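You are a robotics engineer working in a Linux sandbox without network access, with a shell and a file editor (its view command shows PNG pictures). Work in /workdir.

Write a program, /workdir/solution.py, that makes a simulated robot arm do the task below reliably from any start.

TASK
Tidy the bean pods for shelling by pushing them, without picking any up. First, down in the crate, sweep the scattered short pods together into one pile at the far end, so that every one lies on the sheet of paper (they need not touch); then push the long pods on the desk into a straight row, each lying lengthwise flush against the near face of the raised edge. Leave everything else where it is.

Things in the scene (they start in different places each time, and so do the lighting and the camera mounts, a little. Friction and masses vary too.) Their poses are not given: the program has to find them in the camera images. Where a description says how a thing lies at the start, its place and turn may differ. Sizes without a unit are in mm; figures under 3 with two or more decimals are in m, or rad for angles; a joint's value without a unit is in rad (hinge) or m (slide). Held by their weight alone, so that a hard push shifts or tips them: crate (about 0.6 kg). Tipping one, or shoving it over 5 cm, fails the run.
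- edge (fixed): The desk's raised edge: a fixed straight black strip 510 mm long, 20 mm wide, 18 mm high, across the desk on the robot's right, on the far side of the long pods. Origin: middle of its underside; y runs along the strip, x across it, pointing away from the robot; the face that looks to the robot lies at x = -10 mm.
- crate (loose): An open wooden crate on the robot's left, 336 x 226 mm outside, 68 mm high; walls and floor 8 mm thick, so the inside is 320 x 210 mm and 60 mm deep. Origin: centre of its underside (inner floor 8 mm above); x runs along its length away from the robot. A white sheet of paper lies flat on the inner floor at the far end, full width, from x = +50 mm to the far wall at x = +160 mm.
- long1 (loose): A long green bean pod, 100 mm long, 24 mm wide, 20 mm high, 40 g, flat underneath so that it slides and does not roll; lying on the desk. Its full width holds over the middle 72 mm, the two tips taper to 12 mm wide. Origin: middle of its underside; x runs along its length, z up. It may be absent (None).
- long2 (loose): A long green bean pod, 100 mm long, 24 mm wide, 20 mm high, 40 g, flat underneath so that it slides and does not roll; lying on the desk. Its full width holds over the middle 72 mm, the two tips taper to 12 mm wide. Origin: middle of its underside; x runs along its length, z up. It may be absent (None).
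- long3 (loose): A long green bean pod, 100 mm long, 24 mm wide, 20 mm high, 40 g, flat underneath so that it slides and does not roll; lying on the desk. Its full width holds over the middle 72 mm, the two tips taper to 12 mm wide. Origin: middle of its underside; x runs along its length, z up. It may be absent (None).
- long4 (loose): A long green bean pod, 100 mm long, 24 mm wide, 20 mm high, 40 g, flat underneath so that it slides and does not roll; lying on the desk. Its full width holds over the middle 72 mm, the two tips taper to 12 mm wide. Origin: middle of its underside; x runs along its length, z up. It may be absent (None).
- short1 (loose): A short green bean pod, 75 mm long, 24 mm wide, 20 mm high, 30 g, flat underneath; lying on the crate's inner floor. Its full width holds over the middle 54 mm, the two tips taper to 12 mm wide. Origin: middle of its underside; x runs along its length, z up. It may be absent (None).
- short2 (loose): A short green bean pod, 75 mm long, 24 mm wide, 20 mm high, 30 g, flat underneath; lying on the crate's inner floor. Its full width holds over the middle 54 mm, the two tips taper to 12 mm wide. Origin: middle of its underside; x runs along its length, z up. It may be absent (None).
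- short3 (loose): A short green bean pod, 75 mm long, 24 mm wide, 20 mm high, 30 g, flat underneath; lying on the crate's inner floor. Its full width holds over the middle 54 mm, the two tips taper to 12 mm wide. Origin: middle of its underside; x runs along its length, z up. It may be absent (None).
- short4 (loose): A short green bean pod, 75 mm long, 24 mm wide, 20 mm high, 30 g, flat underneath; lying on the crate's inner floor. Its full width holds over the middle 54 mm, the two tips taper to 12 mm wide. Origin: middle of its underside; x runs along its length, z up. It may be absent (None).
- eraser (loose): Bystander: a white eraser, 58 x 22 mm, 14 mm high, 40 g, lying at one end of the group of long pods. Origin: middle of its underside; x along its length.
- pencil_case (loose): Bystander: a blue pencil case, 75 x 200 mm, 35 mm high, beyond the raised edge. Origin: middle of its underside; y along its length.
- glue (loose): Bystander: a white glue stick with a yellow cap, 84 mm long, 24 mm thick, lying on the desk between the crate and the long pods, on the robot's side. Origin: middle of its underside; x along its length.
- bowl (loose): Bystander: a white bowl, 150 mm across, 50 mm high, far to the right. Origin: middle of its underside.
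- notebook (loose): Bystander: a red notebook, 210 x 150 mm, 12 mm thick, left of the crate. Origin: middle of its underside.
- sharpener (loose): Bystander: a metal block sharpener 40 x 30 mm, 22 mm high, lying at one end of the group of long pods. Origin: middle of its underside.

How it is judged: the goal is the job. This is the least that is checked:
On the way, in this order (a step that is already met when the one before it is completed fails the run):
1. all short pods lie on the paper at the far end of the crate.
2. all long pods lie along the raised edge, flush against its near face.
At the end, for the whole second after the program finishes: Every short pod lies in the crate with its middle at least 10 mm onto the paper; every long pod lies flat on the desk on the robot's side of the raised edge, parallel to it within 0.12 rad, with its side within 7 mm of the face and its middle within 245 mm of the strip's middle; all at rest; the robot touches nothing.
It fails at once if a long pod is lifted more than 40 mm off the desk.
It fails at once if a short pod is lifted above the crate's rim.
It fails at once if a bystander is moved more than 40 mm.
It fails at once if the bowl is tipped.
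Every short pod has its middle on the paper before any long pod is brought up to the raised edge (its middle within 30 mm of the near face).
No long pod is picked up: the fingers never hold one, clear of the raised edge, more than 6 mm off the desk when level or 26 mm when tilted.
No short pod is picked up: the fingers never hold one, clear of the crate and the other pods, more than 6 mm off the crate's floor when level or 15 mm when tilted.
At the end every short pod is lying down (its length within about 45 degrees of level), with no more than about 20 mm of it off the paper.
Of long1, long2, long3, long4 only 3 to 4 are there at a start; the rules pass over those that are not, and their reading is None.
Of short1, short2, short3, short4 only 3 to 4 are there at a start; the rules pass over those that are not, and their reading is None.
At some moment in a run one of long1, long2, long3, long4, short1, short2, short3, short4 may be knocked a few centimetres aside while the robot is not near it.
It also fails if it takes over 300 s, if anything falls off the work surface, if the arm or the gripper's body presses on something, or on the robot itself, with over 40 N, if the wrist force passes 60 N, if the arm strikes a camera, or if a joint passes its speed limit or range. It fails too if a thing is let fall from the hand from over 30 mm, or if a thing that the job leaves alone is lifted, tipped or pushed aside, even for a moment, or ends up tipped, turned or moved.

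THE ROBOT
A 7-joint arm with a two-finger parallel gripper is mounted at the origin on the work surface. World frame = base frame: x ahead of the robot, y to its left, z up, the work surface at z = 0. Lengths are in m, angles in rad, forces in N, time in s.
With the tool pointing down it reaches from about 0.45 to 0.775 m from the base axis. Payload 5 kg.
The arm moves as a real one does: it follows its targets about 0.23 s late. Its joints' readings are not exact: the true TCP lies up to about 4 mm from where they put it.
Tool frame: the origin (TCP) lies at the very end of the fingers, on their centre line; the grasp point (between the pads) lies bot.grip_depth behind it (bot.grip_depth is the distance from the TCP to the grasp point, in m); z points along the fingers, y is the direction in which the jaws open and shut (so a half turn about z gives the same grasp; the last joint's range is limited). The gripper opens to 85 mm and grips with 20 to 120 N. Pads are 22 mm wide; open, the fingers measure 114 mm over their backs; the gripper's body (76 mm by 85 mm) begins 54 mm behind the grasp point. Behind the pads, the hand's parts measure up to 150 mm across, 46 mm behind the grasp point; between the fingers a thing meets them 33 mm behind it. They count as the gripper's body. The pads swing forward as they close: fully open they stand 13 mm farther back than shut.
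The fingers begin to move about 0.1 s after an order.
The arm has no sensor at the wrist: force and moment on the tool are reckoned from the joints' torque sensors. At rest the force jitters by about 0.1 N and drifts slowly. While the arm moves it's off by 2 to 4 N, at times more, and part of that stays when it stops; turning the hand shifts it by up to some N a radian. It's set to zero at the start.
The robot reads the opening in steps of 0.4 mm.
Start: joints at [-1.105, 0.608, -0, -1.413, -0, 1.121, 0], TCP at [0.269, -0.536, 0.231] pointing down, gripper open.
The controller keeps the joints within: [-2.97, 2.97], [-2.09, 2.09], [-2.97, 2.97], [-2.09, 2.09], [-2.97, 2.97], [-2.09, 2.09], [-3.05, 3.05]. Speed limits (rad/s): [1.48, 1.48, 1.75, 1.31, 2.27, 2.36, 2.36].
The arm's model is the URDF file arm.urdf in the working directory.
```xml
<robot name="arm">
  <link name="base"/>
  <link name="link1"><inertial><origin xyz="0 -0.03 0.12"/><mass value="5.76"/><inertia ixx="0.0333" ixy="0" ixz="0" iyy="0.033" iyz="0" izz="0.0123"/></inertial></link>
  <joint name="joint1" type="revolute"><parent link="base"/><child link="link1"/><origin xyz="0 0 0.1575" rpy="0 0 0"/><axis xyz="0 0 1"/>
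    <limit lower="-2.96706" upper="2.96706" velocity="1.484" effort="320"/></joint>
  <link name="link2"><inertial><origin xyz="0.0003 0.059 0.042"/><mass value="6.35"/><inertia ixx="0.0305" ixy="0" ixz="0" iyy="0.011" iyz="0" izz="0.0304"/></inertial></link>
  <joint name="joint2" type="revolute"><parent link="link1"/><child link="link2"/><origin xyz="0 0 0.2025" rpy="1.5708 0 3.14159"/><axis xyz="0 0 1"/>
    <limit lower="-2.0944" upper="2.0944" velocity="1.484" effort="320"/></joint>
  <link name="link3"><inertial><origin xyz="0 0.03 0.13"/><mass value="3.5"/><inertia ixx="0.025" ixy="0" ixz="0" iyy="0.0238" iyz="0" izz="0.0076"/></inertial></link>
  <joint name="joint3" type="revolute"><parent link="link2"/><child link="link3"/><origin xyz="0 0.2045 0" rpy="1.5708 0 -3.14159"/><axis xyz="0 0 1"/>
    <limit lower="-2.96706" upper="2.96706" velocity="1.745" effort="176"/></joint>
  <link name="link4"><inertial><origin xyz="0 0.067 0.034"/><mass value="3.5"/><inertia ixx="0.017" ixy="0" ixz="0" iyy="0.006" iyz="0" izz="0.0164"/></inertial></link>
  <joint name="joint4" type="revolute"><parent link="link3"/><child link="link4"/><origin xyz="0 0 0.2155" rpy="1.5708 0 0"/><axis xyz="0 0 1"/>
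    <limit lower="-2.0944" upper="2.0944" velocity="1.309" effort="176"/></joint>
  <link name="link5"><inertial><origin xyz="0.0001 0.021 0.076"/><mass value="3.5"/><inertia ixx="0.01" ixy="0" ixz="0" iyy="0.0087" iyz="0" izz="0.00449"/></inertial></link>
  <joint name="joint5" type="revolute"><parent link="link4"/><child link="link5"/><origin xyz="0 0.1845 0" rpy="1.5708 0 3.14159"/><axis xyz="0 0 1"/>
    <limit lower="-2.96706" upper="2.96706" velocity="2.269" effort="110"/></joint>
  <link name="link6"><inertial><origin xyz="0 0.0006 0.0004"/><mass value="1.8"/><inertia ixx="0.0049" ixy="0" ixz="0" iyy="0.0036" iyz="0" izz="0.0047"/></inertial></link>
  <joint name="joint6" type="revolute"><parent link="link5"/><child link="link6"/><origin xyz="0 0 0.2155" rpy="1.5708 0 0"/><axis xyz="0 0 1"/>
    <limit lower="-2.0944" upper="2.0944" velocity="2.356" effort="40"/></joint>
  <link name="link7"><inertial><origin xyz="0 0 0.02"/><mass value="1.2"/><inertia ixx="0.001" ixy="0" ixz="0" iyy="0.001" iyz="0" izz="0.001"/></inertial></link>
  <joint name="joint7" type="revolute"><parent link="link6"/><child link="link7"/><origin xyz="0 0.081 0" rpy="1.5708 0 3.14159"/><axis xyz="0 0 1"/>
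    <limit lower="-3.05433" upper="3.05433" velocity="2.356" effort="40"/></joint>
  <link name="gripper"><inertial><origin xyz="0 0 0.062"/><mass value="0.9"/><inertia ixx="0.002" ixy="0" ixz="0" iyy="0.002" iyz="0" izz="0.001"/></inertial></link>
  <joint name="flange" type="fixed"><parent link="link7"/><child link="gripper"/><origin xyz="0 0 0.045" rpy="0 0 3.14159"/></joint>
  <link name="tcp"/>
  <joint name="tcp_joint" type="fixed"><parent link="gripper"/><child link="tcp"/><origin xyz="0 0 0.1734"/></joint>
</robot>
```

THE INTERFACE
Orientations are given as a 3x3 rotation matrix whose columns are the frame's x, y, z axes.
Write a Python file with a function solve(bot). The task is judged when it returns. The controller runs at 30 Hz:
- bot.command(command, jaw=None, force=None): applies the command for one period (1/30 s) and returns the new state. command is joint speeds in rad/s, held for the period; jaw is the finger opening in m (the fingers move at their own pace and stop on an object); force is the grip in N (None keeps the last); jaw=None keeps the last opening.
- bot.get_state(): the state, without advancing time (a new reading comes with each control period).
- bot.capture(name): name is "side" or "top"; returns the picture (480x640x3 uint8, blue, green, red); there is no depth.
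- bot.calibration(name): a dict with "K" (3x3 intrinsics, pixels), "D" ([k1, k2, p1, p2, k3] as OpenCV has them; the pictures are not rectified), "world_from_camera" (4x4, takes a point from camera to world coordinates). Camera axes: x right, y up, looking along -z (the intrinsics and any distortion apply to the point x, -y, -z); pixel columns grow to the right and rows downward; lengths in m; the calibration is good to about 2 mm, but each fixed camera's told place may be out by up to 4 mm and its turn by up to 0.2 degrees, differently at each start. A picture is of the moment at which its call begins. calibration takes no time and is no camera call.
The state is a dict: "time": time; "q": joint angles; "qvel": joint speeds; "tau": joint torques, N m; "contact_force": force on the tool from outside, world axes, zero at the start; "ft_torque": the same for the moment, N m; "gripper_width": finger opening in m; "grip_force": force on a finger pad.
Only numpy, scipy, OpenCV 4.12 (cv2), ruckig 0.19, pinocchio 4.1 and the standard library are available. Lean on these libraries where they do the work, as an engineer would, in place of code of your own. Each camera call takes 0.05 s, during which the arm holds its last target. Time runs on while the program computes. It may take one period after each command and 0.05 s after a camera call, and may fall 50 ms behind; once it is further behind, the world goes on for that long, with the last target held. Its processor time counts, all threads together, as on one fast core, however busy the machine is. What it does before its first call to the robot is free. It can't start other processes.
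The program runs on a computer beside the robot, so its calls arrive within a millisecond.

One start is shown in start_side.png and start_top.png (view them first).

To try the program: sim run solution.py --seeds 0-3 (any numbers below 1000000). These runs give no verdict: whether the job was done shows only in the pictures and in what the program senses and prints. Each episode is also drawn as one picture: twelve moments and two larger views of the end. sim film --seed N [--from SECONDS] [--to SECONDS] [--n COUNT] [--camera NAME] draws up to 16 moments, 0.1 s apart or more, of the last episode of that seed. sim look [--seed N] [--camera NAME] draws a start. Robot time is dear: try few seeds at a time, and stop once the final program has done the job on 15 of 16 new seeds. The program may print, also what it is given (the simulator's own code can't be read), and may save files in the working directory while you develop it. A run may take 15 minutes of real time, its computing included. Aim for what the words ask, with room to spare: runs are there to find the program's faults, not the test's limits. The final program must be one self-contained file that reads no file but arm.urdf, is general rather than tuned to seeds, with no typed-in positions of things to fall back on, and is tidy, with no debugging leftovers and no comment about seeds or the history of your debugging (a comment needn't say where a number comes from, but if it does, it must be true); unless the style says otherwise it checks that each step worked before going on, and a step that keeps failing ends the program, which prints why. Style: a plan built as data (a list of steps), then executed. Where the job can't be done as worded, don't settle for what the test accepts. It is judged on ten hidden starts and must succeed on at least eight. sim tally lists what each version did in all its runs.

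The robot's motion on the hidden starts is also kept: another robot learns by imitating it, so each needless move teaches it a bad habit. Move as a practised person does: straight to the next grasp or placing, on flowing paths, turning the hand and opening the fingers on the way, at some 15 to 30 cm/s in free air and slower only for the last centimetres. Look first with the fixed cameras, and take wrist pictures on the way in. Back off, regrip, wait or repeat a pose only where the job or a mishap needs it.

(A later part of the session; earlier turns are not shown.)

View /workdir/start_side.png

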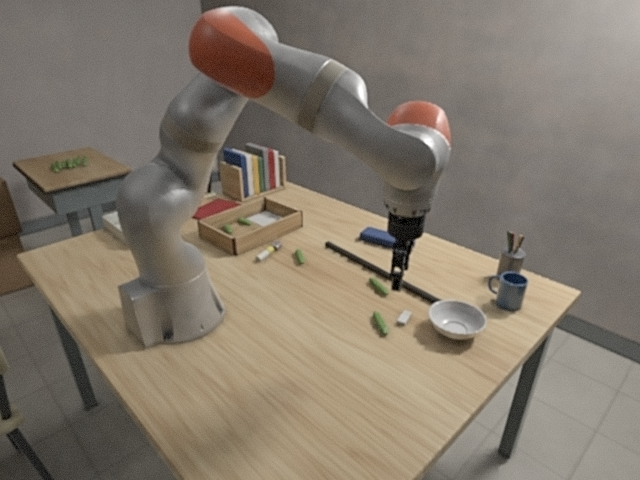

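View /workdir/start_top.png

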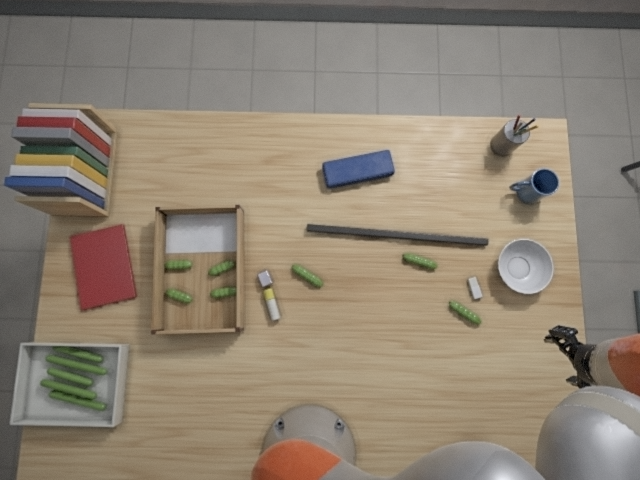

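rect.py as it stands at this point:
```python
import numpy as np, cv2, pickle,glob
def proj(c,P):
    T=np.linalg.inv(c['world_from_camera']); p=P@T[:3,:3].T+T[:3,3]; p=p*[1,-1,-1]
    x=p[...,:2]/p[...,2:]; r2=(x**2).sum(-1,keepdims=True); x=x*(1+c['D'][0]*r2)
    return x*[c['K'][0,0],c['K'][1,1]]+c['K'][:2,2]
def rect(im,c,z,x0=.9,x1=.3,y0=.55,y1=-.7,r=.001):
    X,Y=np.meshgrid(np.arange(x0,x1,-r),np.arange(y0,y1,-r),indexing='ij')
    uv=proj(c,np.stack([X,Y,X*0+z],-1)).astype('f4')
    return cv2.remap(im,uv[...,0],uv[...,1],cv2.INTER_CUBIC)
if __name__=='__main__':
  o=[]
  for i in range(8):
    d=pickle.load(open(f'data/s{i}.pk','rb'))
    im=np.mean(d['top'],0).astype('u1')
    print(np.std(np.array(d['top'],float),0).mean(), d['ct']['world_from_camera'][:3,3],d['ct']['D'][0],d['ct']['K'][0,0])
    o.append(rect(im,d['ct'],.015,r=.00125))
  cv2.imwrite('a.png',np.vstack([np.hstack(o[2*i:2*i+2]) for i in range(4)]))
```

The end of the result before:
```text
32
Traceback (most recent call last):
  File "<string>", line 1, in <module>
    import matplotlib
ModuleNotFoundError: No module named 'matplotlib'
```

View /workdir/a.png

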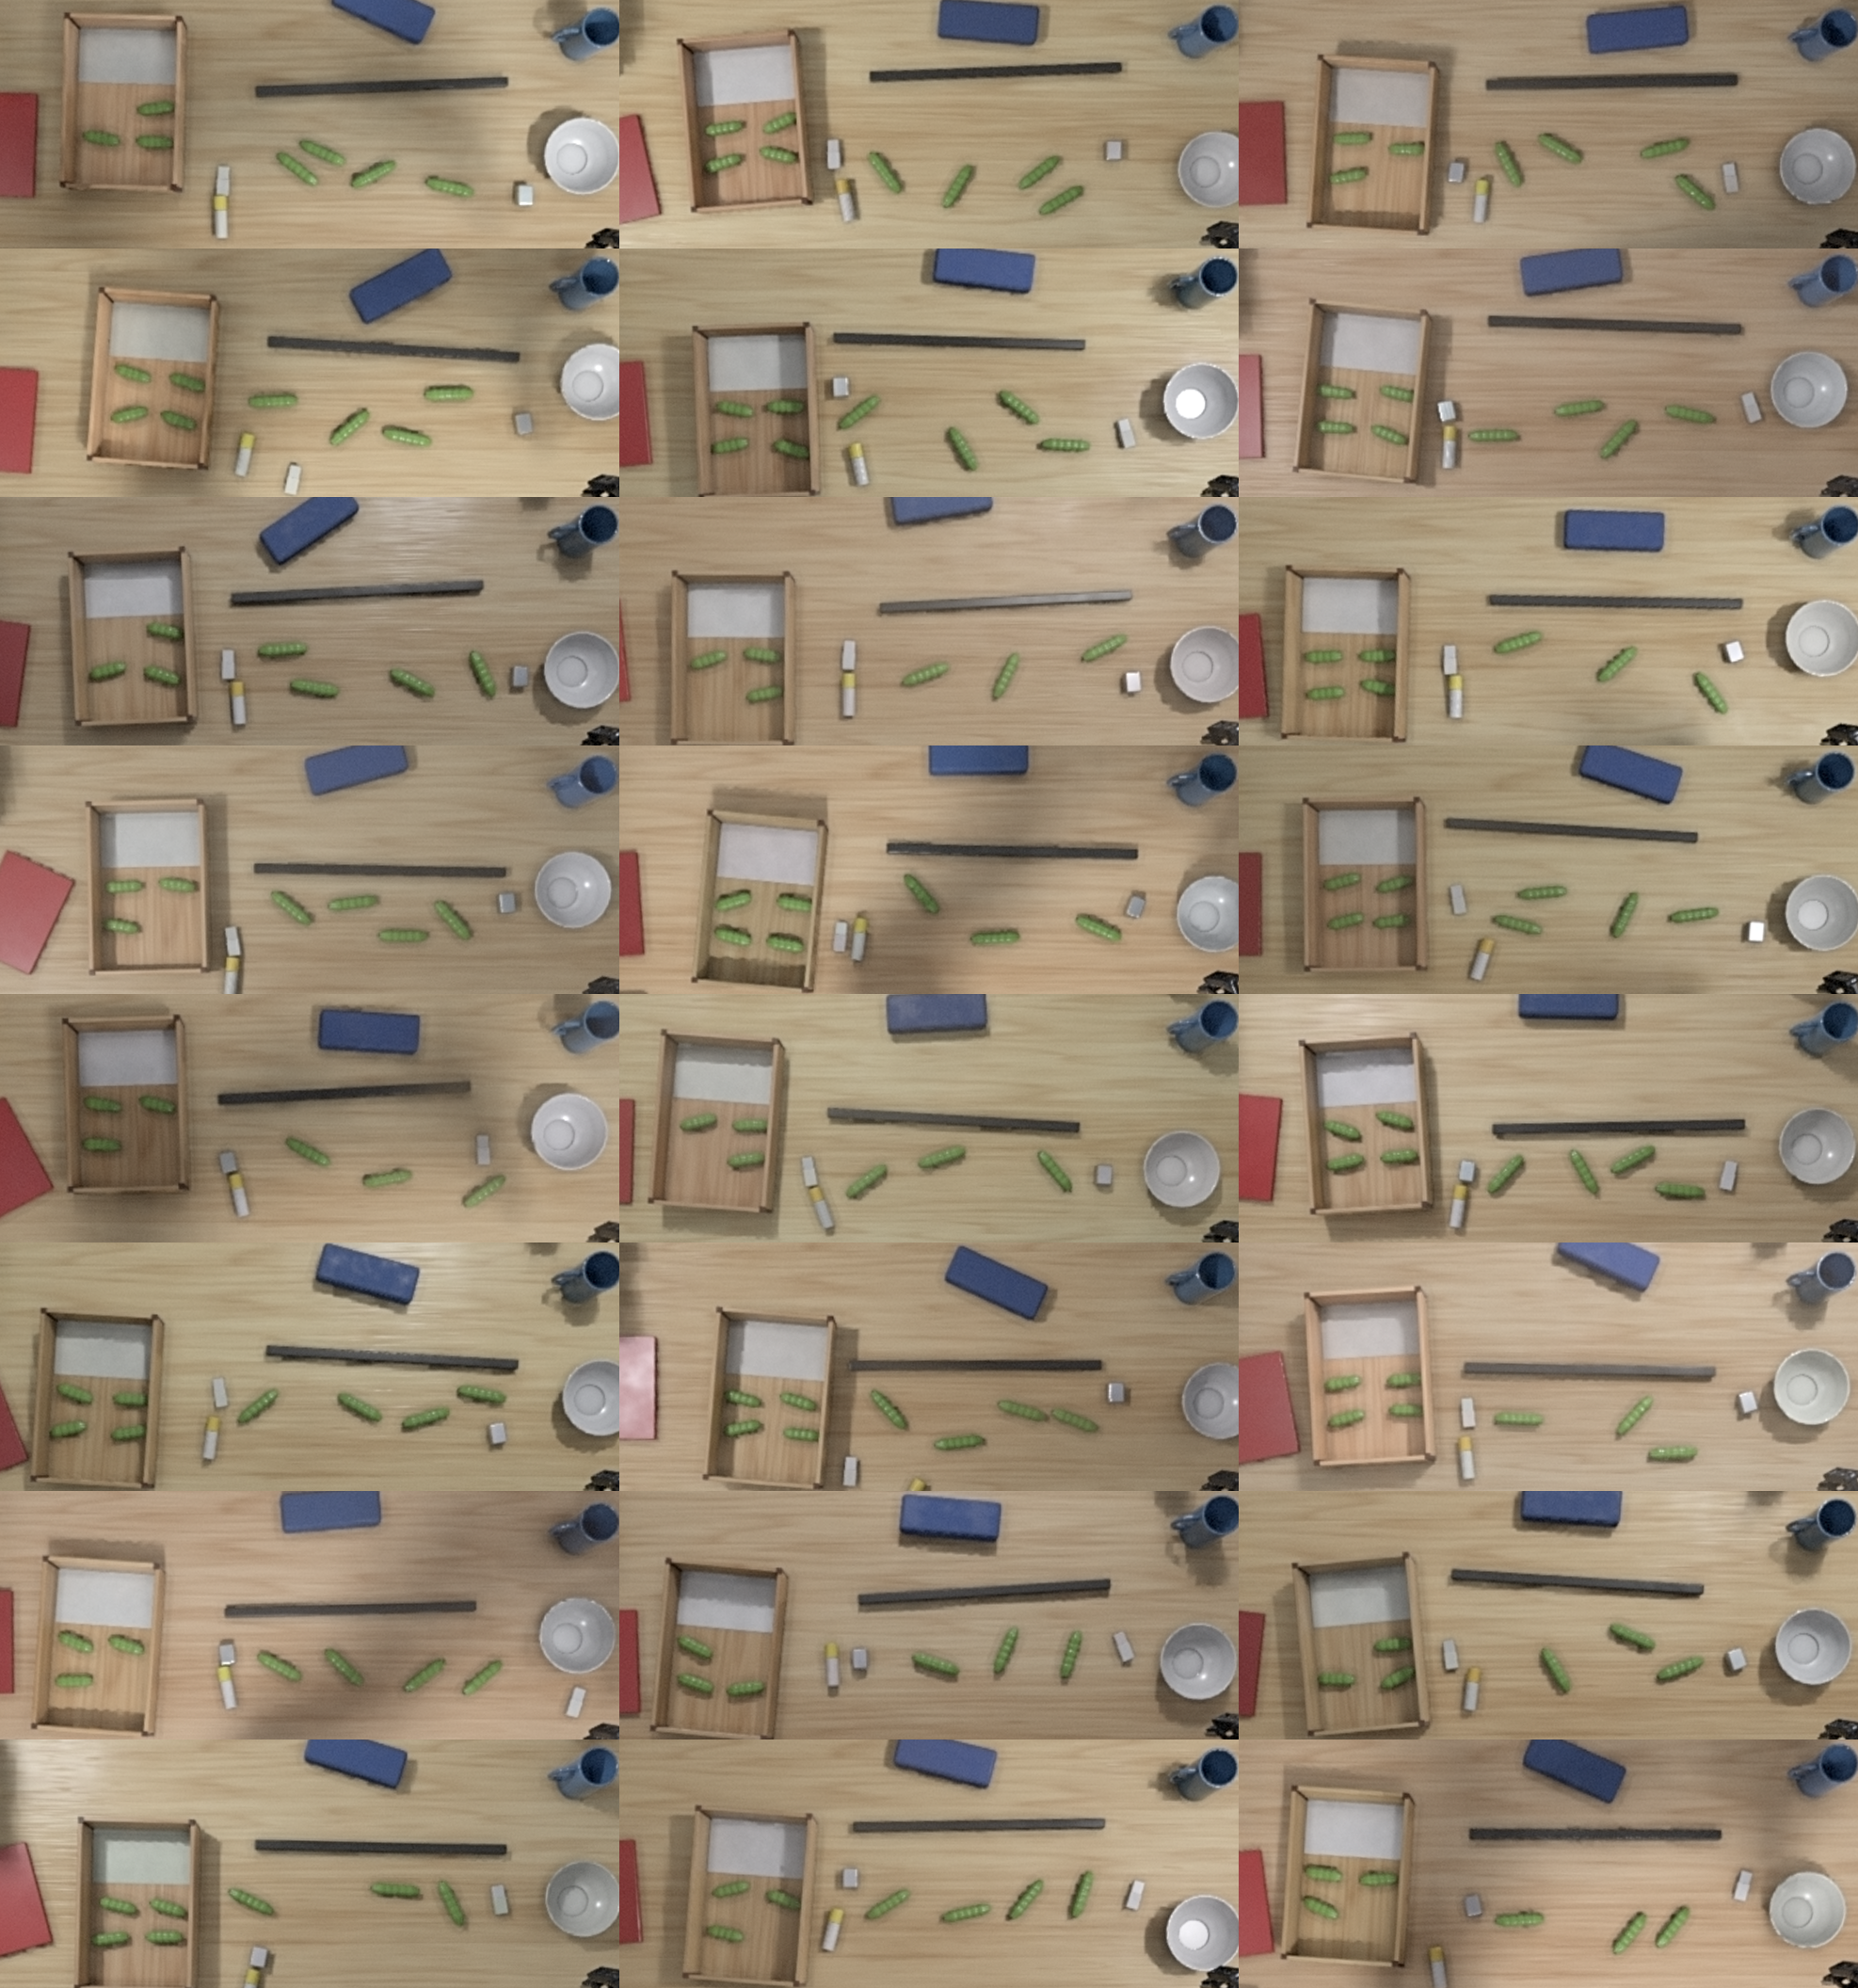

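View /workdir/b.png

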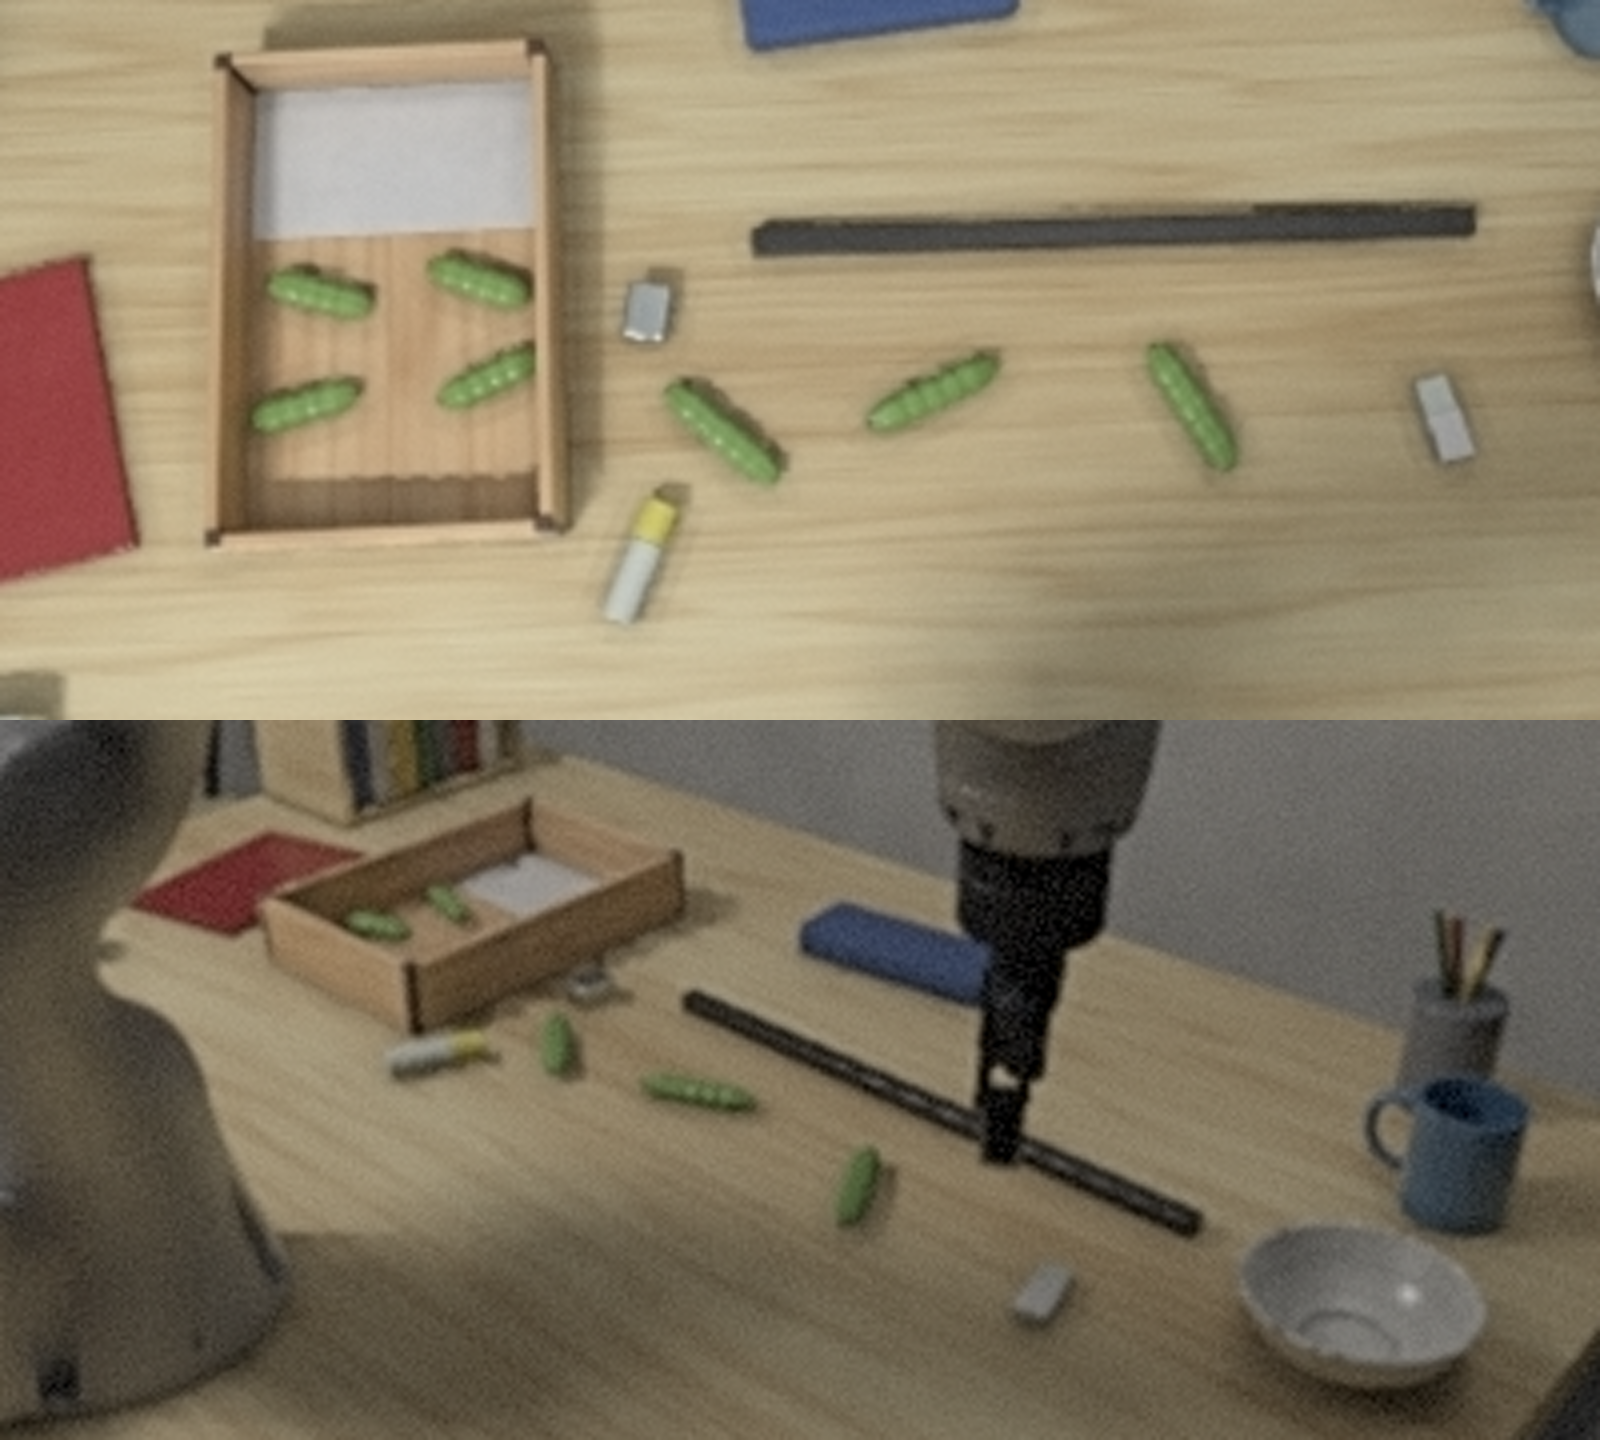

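```bash
cd /workdir; python - <<'E'
from rect import *
o=[]
for i in [0,7,12,15,14,20,29,24]:
    d=pickle.load(open(f'data/s{i}.pk','rb'))
    im=rect(d['top'][0],d['ct'],.01,x0=.8,x1=.3,r=.002)
    L=np.log(cv2.GaussianBlur(im.astype('f4'),(0,0),.8)+4)
    g=L[...,1]-L[...,2]; w=L[...,2]-L[...,0]; l=L.mean(-1)
    print(i,np.median(g),np.median(w),np.percentile(g,[99,99.8]))
    f=lambda a,lo,hi: np.clip((a-lo)/(hi-lo)*255,0,255).astype('u1')
    o.append(np.hstack([f(g-np.median(g),-.1,.5),f(w/np.median(w),0,2),f(l-np.median(l),-1,.5)]))
cv2.imwrite('a.png',np.vstack(o))
E
```

View /workdir/a.png

```text
0 -0.112662554 0.31058598 [0.19672468 0.42330618]
7 -0.14895296 0.32285237 [0.18944897 0.45473102]
12 -0.09019256 0.29506564 [0.19064944 0.5078898 ]
15 -0.11958051 0.2978952 [0.11860091 0.1693413 ]
14 -0.102755785 0.2753091 [0.19461823 0.54845073]
20 -0.115965605 0.31490302 [0.17734413 0.19684521]
29 -0.10005069 0.3007822 [0.22029863 0.48108295]
24 -0.12702107 0.33230734 [0.18911997 0.4209574 ]
```

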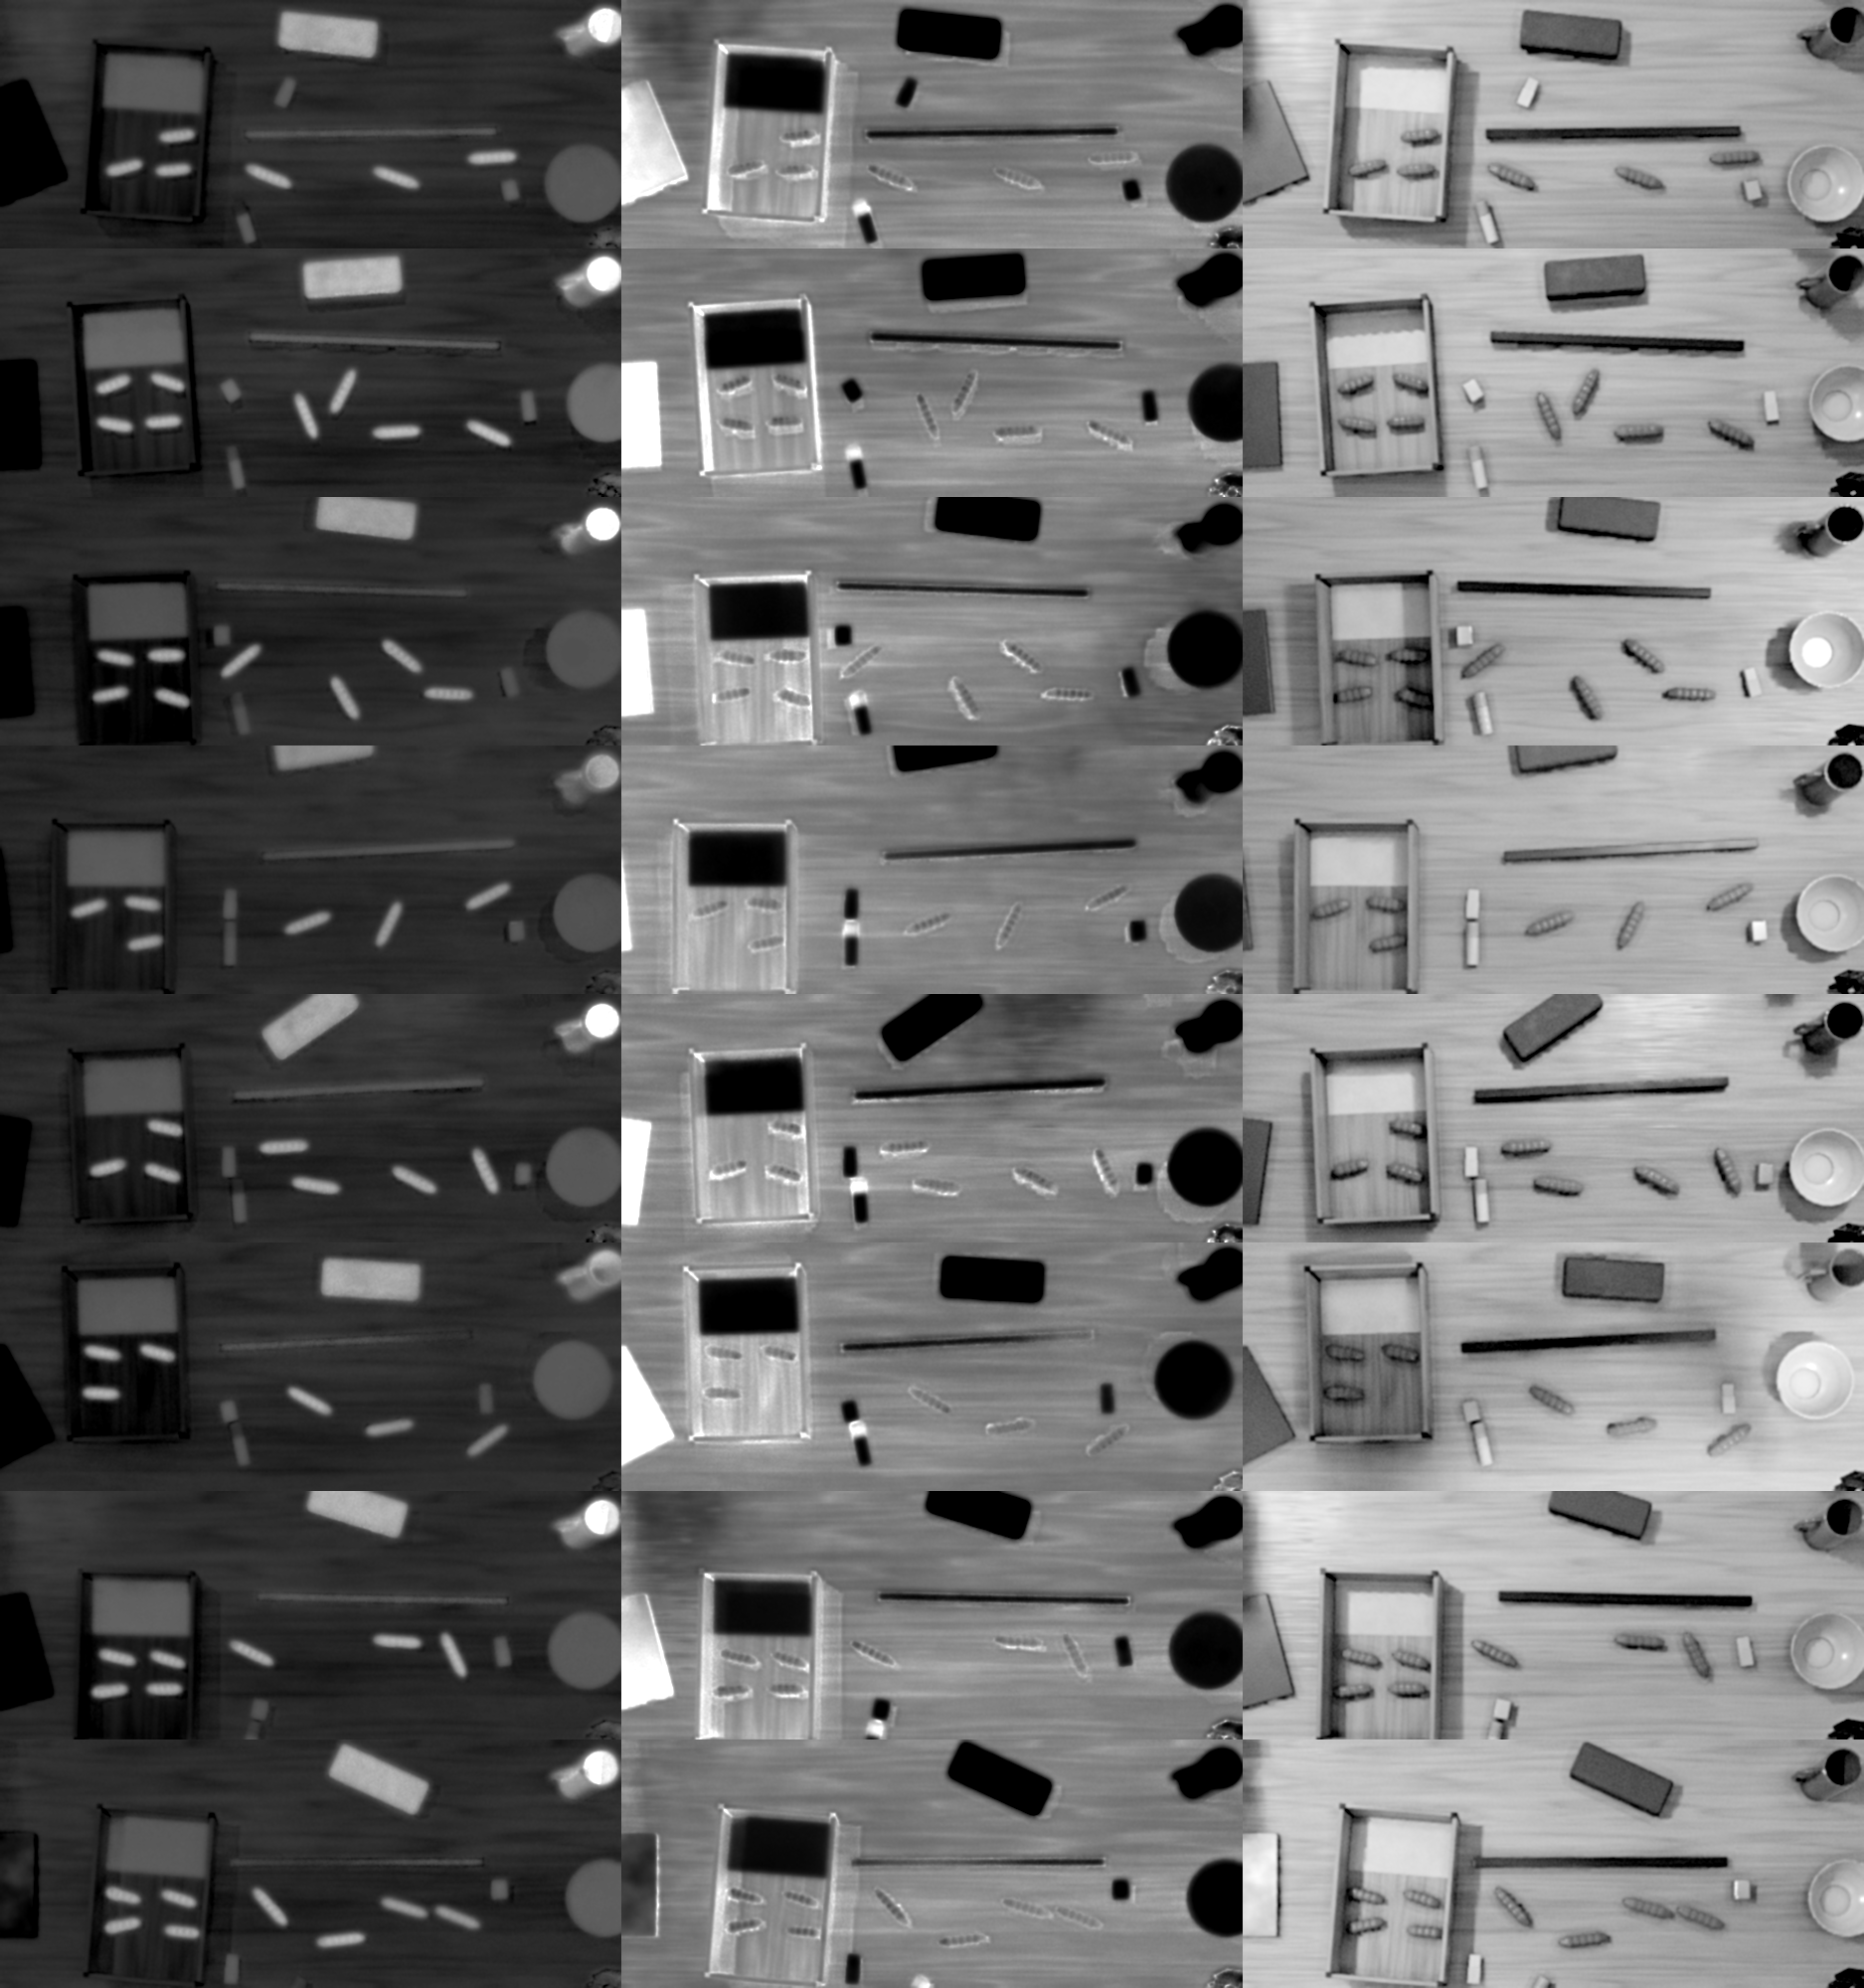

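```bash
cd /workdir; cat > p1.py <<'E'
"""Tidy the bean pods by pushing them.

The top camera finds the crate, the raised edge, the pods and the bystanders. From these a plan is
built as a list of steps: a sweep for each lane of short pods, a curved push for each long pod, and
a withdrawal. The two fingertips, held apart, push a pod's side, so that it turns with the hand.
On the way to each step the cameras check the pods; if one is not where the plan has it, the rest
of the plan is built anew.

A planar pose is (x, y, angle). A hand pose is (x, y, z, yaw, lean_x, lean_y, jaw): the point between
the fingertips, the direction of the pushing face, the wrist's lean off the vertical, the opening.
"""
import itertools
from dataclasses import dataclass, field

import cv2
import numpy as np
import pinocchio as pin
from scipy.ndimage import convolve1d
from scipy.optimize import linear_sum_assignment

cv2.setNumThreads(1)

# The things.
POD_LENGTH = {"short": 0.075, "long": 0.100}
POD_RADIUS = 0.012
POD_HEIGHT = 0.020
POD_COUNTS = (3, 4)
EDGE_LENGTH, EDGE_WIDTH, EDGE_HEIGHT = 0.510, 0.020, 0.018
CRATE_INNER = np.array([0.160, 0.105])      # half sizes
CRATE_WALL, CRATE_RIM = 0.008, 0.068
PAPER_START = 0.050
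BOWL_HEIGHT = 0.050

# The desk map, onto which pictures are flattened: rows run along x, columns along y.
MAP_ORIGIN = np.array([0.20, -0.80])
MAP_SHAPE = (350, 725)
CELL = 0.002


class Failure(Exception):
    """The job cannot go on."""


# ---------------------------------------------------------------- plane geometry

def unit(angle):
    return np.stack([np.cos(angle), np.sin(angle)], -1)


def wrap(angle, period=2 * np.pi):
    return (angle + period / 2) % period - period / 2


def rotate(points, angle):
    c, s = np.cos(angle), np.sin(angle)
    x, y = points[..., 0], points[..., 1]
    return np.stack([c * x - s * y, s * x + c * y], -1)


def to_world(frame, points):
    return rotate(np.asarray(points), frame[2]) + frame[:2]


def to_local(frame, points):
    return rotate(np.asarray(points) - frame[:2], -frame[2])


def pose_to_world(frame, pose):
    return np.concatenate([to_world(frame, pose[..., :2]), pose[..., 2:] + frame[2]], -1)


def pose_to_local(frame, pose):
    return np.concatenate([to_local(frame, pose[..., :2]), pose[..., 2:] - frame[2]], -1)


def box_distance(frame, half, points):
    """Distance of points from a rectangle; zero inside it."""
    return np.linalg.norm(np.maximum(np.abs(to_local(frame, points)) - half, 0), axis=-1)


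@dataclass(eq=False)
class Pod:
    kind: str
    pose: np.ndarray            # the angle is that of its length
    seen: bool = True           # False from a push until a camera has shown the result

    def spine(self, count=5):
        """Centres of the discs of POD_RADIUS that make up its outline."""
        half = POD_LENGTH[self.kind] / 2 - POD_RADIUS
        return self.pose[:2] + np.linspace(-half, half, count)[:, None] * unit(self.pose[2])

    def distance(self, points):
        half = (POD_LENGTH[self.kind] / 2 - POD_RADIUS, 0.0)
        return box_distance(self.pose, half, points) - POD_RADIUS

    def is_near(self, pose, shift, turn):
        return (np.linalg.norm(self.pose[:2] - pose[:2]) < shift
                and abs(wrap(self.pose[2] - pose[2], np.pi)) < turn)


# ---------------------------------------------------------------- seeing

LOG_TABLE = np.log(np.arange(256, dtype=np.float32) + 4)


def cell_points(mask):
    return np.argwhere(mask) * CELL + MAP_ORIGIN


def look_up(layer, points):
    cells = np.rint((points - MAP_ORIGIN) / CELL).astype(np.int32)
    return layer[np.clip(cells[..., 0], 0, MAP_SHAPE[0] - 1), np.clip(cells[..., 1], 0, MAP_SHAPE[1] - 1)]


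def blobs(mask, min_area):
    """The connected parts of a map mask, each as an array of world points."""
    count, labels, stats, _ = cv2.connectedComponentsWithStats(mask.astype(np.uint8))
    parts = []
    for label in range(1, count):
        left, top, width, height, cells = stats[label]
        if cells * CELL ** 2 >= min_area:
            part = labels[top:top + height, left:left + width] == label
            parts.append(cell_points(part) + np.array([top, left]) * CELL)
    return parts


def long_axis(covariance):
    return 0.5 * np.arctan2(2 * covariance[0, 1], covariance[0, 0] - covariance[1, 1])


class Camera:
    def __init__(self, bot, name):
        self.bot, self.name = bot, name
        self.calibration = bot.calibration(name)
        self.position = self.calibration["world_from_camera"][:3, 3]
        self.offset = np.zeros(2)       # added to what it sees, to agree with the top camera
        self.maps = {}

    def colours(self, frames=1):
        """Takes pictures; returns layers of lightness, warmth (wood is high) and green (pods are high)."""
        logs = sum(cv2.LUT(self.bot.capture(self.name), LOG_TABLE) for _ in range(frames)) / frames
        blue, green, red = cv2.split(cv2.GaussianBlur(logs, (3, 3), 0.7))
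        warmth = red - blue
        greenness = green - red + np.minimum(0.37 * warmth, 0.11)
        return (blue + green + red) / 3, warmth, np.minimum(greenness, green - blue)

    def flatten(self, layer, height):
        """Maps a picture layer onto the level plane at the given height."""
        if height not in self.maps:
            plane = np.array([[0, CELL, MAP_ORIGIN[0]], [CELL, 0, MAP_ORIGIN[1]], [0, 0, height], [0, 0, 1]])
            camera_from_world = np.linalg.inv(self.calibration["world_from_camera"])[:3]
            rays = np.diag([1, -1, -1]) @ camera_from_world @ plane
            self.maps[height] = cv2.initUndistortRectifyMap(
                self.calibration["K"], self.calibration["D"], np.linalg.inv(rays), np.eye(3),
                MAP_SHAPE[::-1], cv2.CV_32FC1)
        return cv2.remap(layer, *self.maps[height], cv2.INTER_LINEAR, borderMode=cv2.BORDER_REPLICATE)

    def hidden(self, points, spheres):
        """Which points on the desk lie behind one of the spheres (x, y, z, radius)."""
        rays = np.column_stack([points, np.full(len(points), POD_HEIGHT / 2)]) - self.position
        rays /= np.linalg.norm(rays, axis=1, keepdims=True)
        centres = spheres[:, :3] - self.position
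        misses = (centres ** 2).sum(1) - (rays @ centres.T) ** 2
        return (misses < spheres[:, 3] ** 2).any(1)

    def sees(self, pod, spheres):
        return not self.hidden(pod.spine(), spheres + (0, 0, 0, POD_RADIUS)).any()

    def smear(self, point):
        """Covariance that a pod's height adds to its flattened picture when it is seen at a slant."""
        slant = (point - self.position[:2]) / self.position[2]
        return (0.22 * POD_HEIGHT) ** 2 * np.outer(slant, slant)


def desk_level(layer):
    """The value that the bare desk has in each part of a map layer."""
    small = cv2.resize(layer, None, fx=0.2, fy=0.2, interpolation=cv2.INTER_AREA)
    low, span = small.min(), np.ptp(small)
    median = cv2.medianBlur(np.uint8((small - low) / span * 255), 15)
    return cv2.resize(median.astype(np.float32) * span / 255 + low, layer.shape[::-1])


def find_edge(camera, lightness, warmth):
    """The frame in the middle of the raised edge's near face, x pointing away from the robot."""
    lightness, warmth = (camera.flatten(layer, EDGE_HEIGHT / 2) for layer in (lightness, warmth))
    blackness = desk_level(lightness) - lightness + 0.6 * (1 - warmth / np.median(warmth))
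    for threshold in (0.55, 0.45, 0.7, 0.35, 0.9):
        for points in blobs(blackness > threshold, 0.5 * EDGE_LENGTH * EDGE_WIDTH):
            frame = np.append(points.mean(0), wrap(long_axis(np.cov(points.T)) + np.pi / 2, np.pi))
            low, high = np.percentile(to_local(frame, points), [0.5, 99.5], axis=0)
            if high[0] - low[0] < 2 * EDGE_WIDTH and abs(high[1] - low[1] - EDGE_LENGTH) < 0.025:
                return np.append(to_world(frame, (-EDGE_WIDTH / 2, (low[1] + high[1]) / 2)), frame[2])
    raise Failure("the raised edge is not to be seen")


def find_crate(camera, warmth):
    """The crate's frame, from its sheet of paper; None if the sheet is not in full view."""
    warmth = camera.flatten(warmth, CRATE_WALL)
    length, width = CRATE_INNER[0] - PAPER_START, 2 * CRATE_INNER[1]
    for points in blobs(warmth < 0.6 * np.median(warmth), 0.6 * length * width):
        centre, sides, degrees = cv2.minAreaRect(points.astype(np.float32))
        angle = wrap(np.radians(degrees) + (np.pi / 2 if sides[0] > sides[1] else 0), np.pi)
        frame = np.append(centre, angle)
        low, high = np.percentile(to_local(frame, points), [1, 99], axis=0)
        behind = look_up(warmth, to_world(frame, [(-0.075, y) for y in np.linspace(-0.08, 0.08, 17)]))
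        if (abs(high[0] - low[0] - length) < 0.015 and -0.04 < high[1] - low[1] - width < 0.01
                and len(points) * CELL ** 2 > 0.9 * np.prod(high - low) and np.median(behind) > np.median(warmth)):
            # The wall nearer to the camera hides a side of the sheet, so the other side is used.
            if to_local(frame, camera.position[:2])[1] < 0:
                middle = high[1] + CELL - width / 2
            else:
                middle = low[1] - CELL + width / 2
            return np.append(to_world(frame, ((low[0] + high[0] - length) / 2 - PAPER_START, middle)), angle)
    return None


def fit_pods(points, kind, smear):
    """The poses of the pods that make up a green blob; none if it does not look like whole pods."""
    length = POD_LENGTH[kind]
    spread = np.array([0.265 * length, 0.55 * POD_RADIUS])
    slant = np.sqrt(np.trace(smear))
    count = round(len(points) * CELL ** 2 / (0.85 * length * (2 * POD_RADIUS + slant)))
    if not 1 <= count <= max(POD_COUNTS):
        return []
    if count == 1:
        covariance = np.cov(points.T) - smear
        if abs(np.sqrt(np.linalg.eigvalsh(covariance)[1]) / spread[0] - 1) > 0.25:
            return []
        return [np.append(points.mean(0), long_axis(covariance))]
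    # Pods that touch: a mixture of pod-shaped Gaussians, fitted from several starts at once.
    points = points[::3]
    rng = np.random.default_rng(0)
    centres = points[rng.integers(len(points), size=(12, count))]
    angles = np.repeat(np.linspace(0, np.pi, 12, endpoint=False)[:, None], count, 1)
    for _ in range(15):
        local = rotate(points - centres[:, :, None], -angles[..., None])
        density = np.exp(-0.5 * ((local / spread) ** 2).sum(-1)) + 1e-12
        share = density / density.sum(1, keepdims=True)
        share /= share.sum(2, keepdims=True)
        centres = share @ points
        dx, dy = np.moveaxis(points - centres[:, :, None], -1, 0)
        angles = 0.5 * np.arctan2((share * 2 * dx * dy).sum(2), (share * (dx ** 2 - dy ** 2)).sum(2))
    best = np.log(density.sum(1)).sum(1).argmax()
    return list(np.column_stack([centres[best], angles[best]]))


class Scene:
    """What is known of the desk, from a first look and from glances during the work."""

    def __init__(self, bot, spheres):
        self.top, self.side = Camera(bot, "top"), Camera(bot, "side")
        lightness, warmth, greenness = self.top.colours(frames=2)
        self.edge = find_edge(self.top, lightness, warmth)
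        self.crate = find_crate(self.top, warmth)
        if self.crate is None:
            raise Failure("the crate's sheet of paper is not to be seen")
        self.pods = []
        self.find_all_pods(greenness, spheres)
        self.map_bystanders(warmth)
        self.align_side_camera(spheres)

    def of_kind(self, kind):
        return [pod for pod in self.pods if pod.kind == kind]

    def detect(self, camera, greenness, kind, spheres):
        """Returns the poses of the pods of a kind that are in full view, and the green mask."""
        floor = CRATE_WALL if kind == "short" else 0.0
        green = camera.flatten(greenness, floor + POD_HEIGHT / 2) > 0.14
        poses = []
        for points in blobs(green, 5e-4):
            centre = points.mean(0)
            in_crate = box_distance(self.crate, CRATE_INNER, centre) == 0
            across, along = to_local(self.edge, centre)
            before_edge = -0.4 < across < 0.02 and abs(along) < EDGE_LENGTH / 2 + 0.15 and not in_crate
            if (in_crate if kind == "short" else before_edge) and not camera.hidden(points[::5], spheres).any():
                poses += fit_pods(points + camera.offset, kind, camera.smear(centre))
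        return poses, green

    def find_all_pods(self, greenness, spheres):
        """Finds every pod afresh in a top picture in which the arm hides none."""
        pods = []
        for kind in POD_LENGTH:
            poses, _ = self.detect(self.top, greenness, kind, spheres)
            if len(poses) not in ([len(self.of_kind(kind))] if self.pods else POD_COUNTS):
                raise Failure(f"{len(poses)} {kind} pods are to be seen, which cannot be all of them")
            pods += [Pod(kind, pose) for pose in poses]
        self.pods = pods

    def map_bystanders(self, warmth):
        """Makes maps of the distance to any bystander, and to those tall enough to meet the knuckles."""
        everywhere = cell_points(np.ones(MAP_SHAPE, bool)).reshape(*MAP_SHAPE, 2)
        crate = box_distance(self.crate, CRATE_INNER + CRATE_WALL, everywhere)
        strip = box_distance(self.edge, (EDGE_WIDTH, EDGE_LENGTH / 2), everywhere - EDGE_WIDTH / 2 * unit(self.edge[2]))
        desk = (crate > 0.012) & (strip > 0.006) & (to_local(self.edge, everywhere)[..., 0] < 0.02)
        for pod in self.of_kind("long"):
            desk &= pod.distance(everywhere) > 0.005

        def distance_map(height, min_area):
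            ratio = self.top.flatten(warmth, height)
            ratio /= np.median(ratio)
            free = np.ones(MAP_SHAPE, np.uint8)
            for points in blobs(desk & ((ratio < 0.62) | (ratio > 1.7)), min_area):
                free[tuple(np.rint((points - MAP_ORIGIN) / CELL).astype(int).T)] = 0
            return np.minimum(cv2.distanceTransform(free, cv2.DIST_L2, 5) * CELL, crate)

        self.tall_distance = distance_map(BOWL_HEIGHT, 8e-3)
        self.bystander_distance = np.minimum(distance_map(POD_HEIGHT / 2, 2e-4), self.tall_distance)

    def align_side_camera(self, spheres):
        poses, _ = self.detect(self.side, self.side.colours()[2], "long", spheres)
        shifts = [pod.pose[:2] - pose[:2] for pod in self.of_kind("long") for pose in poses
                  if pod.is_near(pose, 0.025, 0.3)]
        if shifts:
            self.side.offset = np.median(shifts, axis=0)
E
cat > tp.py <<'E'
import pickle,sys,time,numpy as np,cv2
from p1 import *
class B:
    def __init__(s,i): s.d=pickle.load(open(f'data/s{i}.pk','rb')); s.k=0
    def calibration(s,n): return s.d['ct' if n=='top' else 'cs']
    def capture(s,n): s.k+=1; return s.d[n][s.k%len(s.d[n])]
    def get_state(s): return s.d['st']
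if __name__=='__main__':
  np.set_printoptions(precision=0,suppress=True,linewidth=200)
  sp=np.array([[0,0,.36,.1]]); o=[]
  for i in range(32):
    b=B(i); t=time.time()
    try: s=Scene(b,sp)
    except Failure as e: print(i,e); continue
    t=time.time()-t
    ps,_=s.detect(s.side,s.side.colours()[2],'long',sp)
    err=[min(([*((p.pose-q)[:2]*1e3),np.degrees(wrap(p.pose[2]-q[2],np.pi))] for q in ps),key=lambda e:np.hypot(*e[:2])) for p in s.of_kind('long')]
    print(i,'%.2f'%t,'crate',s.crate*[1e3,1e3,57],'short',*[to_local(s.crate,p.pose[:2])*1e3 for p in s.of_kind('short')],'r',np.array([np.hypot(*p.pose[:2])*1e3 for p in s.of_kind('long')]),'off',s.side.offset*1e3,'serr',np.abs(err).max(0))
    im=s.top.flatten(b.capture('top'),.068 if 0 else .01); im=im.copy()
    im[s.bystander_distance<=0]//=2
    im[(s.bystander_distance>0)&(s.bystander_distance<.003)]=(0,0,255)
    def L(P,c): cv2.polylines(im,[np.int32(((np.array(P)-MAP_ORIGIN)/CELL)[:,::-1]*16)],True,c,1,cv2.LINE_AA,4)
    for p in s.pods: L(p.spine(2),(255,0,255))
    L(to_world(s.edge,[(0,-.255),(0,.255)]),(0,255,255))
    L(to_world(s.crate,[(.05,-.105),(.05,.105),(.16,.105),(.16,-.105)]),(255,0,0))
    o.append(im[::-1,::-1][60:310,70:700])
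  for k in range(2): cv2.imwrite(f'a{k}.png',np.vstack([np.hstack(o[16*k+2*i:16*k+2*i+2]) for i in range(min(8,(len(o)-16*k)//2))]))
E
python tp.py
```

View /workdir/a1.png

```text
0 0.16 crate [527. 242.  -4.] short [-66. -46.] [-69.  52.] [  2. -49.] r [507. 446. 654.] off [5. 3.] serr [  4. 258.   4.]
1 0.15 crate [538. 261.   0.] short [-72.  64.] [-59. -62.] [ 6. 54.] [ 10. -57.] r [525. 437. 470.] off [ 1. 13.] serr [1. 2. 1.]
2 0.16 crate [556. 300.   2.] short [-63.  58.] [  8. -54.] [17. 57.] r [467. 459. 600.] off [7. 5.] serr [ 2. 91. 39.]
3 0.18 crate [477. 220.   1.] short [-77.  67.] [-74. -58.] [  2. -45.] [12. 53.] r [526. 484. 631. 501.] off [-1. -7.] serr [ 22. 101.  29.]
4 0.17 crate [523. 292.  -4.] short [-65. -45.] [  4. -45.] [ 8. 50.] r [456. 453. 492.] off [ 0. -1.] serr [ 11. 173.  12.]
5 0.14 crate [480. 265.  -5.] short [-72. -43.] [-63.  51.] [  1. -54.] [-1. 64.] r [453. 440. 505.] off [-3. -2.] serr [ 83. 213.  78.]
6 0.15 crate [553. 317.  -2.] short [-74. -44.] [-64.  55.] [  7. -51.] [16. 55.] r [540. 490. 512. 486.] off [-6. -6.] serr [1. 1. 2.]
Traceback (most recent call last):
  File "/workdir/tp.py", line 17, in <module>
    err=[min(([*((p.pose-q)[:2]*1e3),np.degrees(wrap(p.pose[2]-q[2],np.pi))] for q in ps),key=lambda e:np.hypot(*e[:2])) for p in s.of_kind('long')]
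         ~~~^^^^^^^^^^^^^^^^^^^^^^^^^^^^^^^^^^^^^^^^^^^^^^^^^^^^^^^^^^^^^^^^^^^^^^^^^^^^^^^^^^^^^^^^^^^^^^^^^^^^^^^^^^^^
ValueError: min() iterable argument is empty
```

```text
The path /workdir/a1.png does not exist. Please provide a valid path.
```

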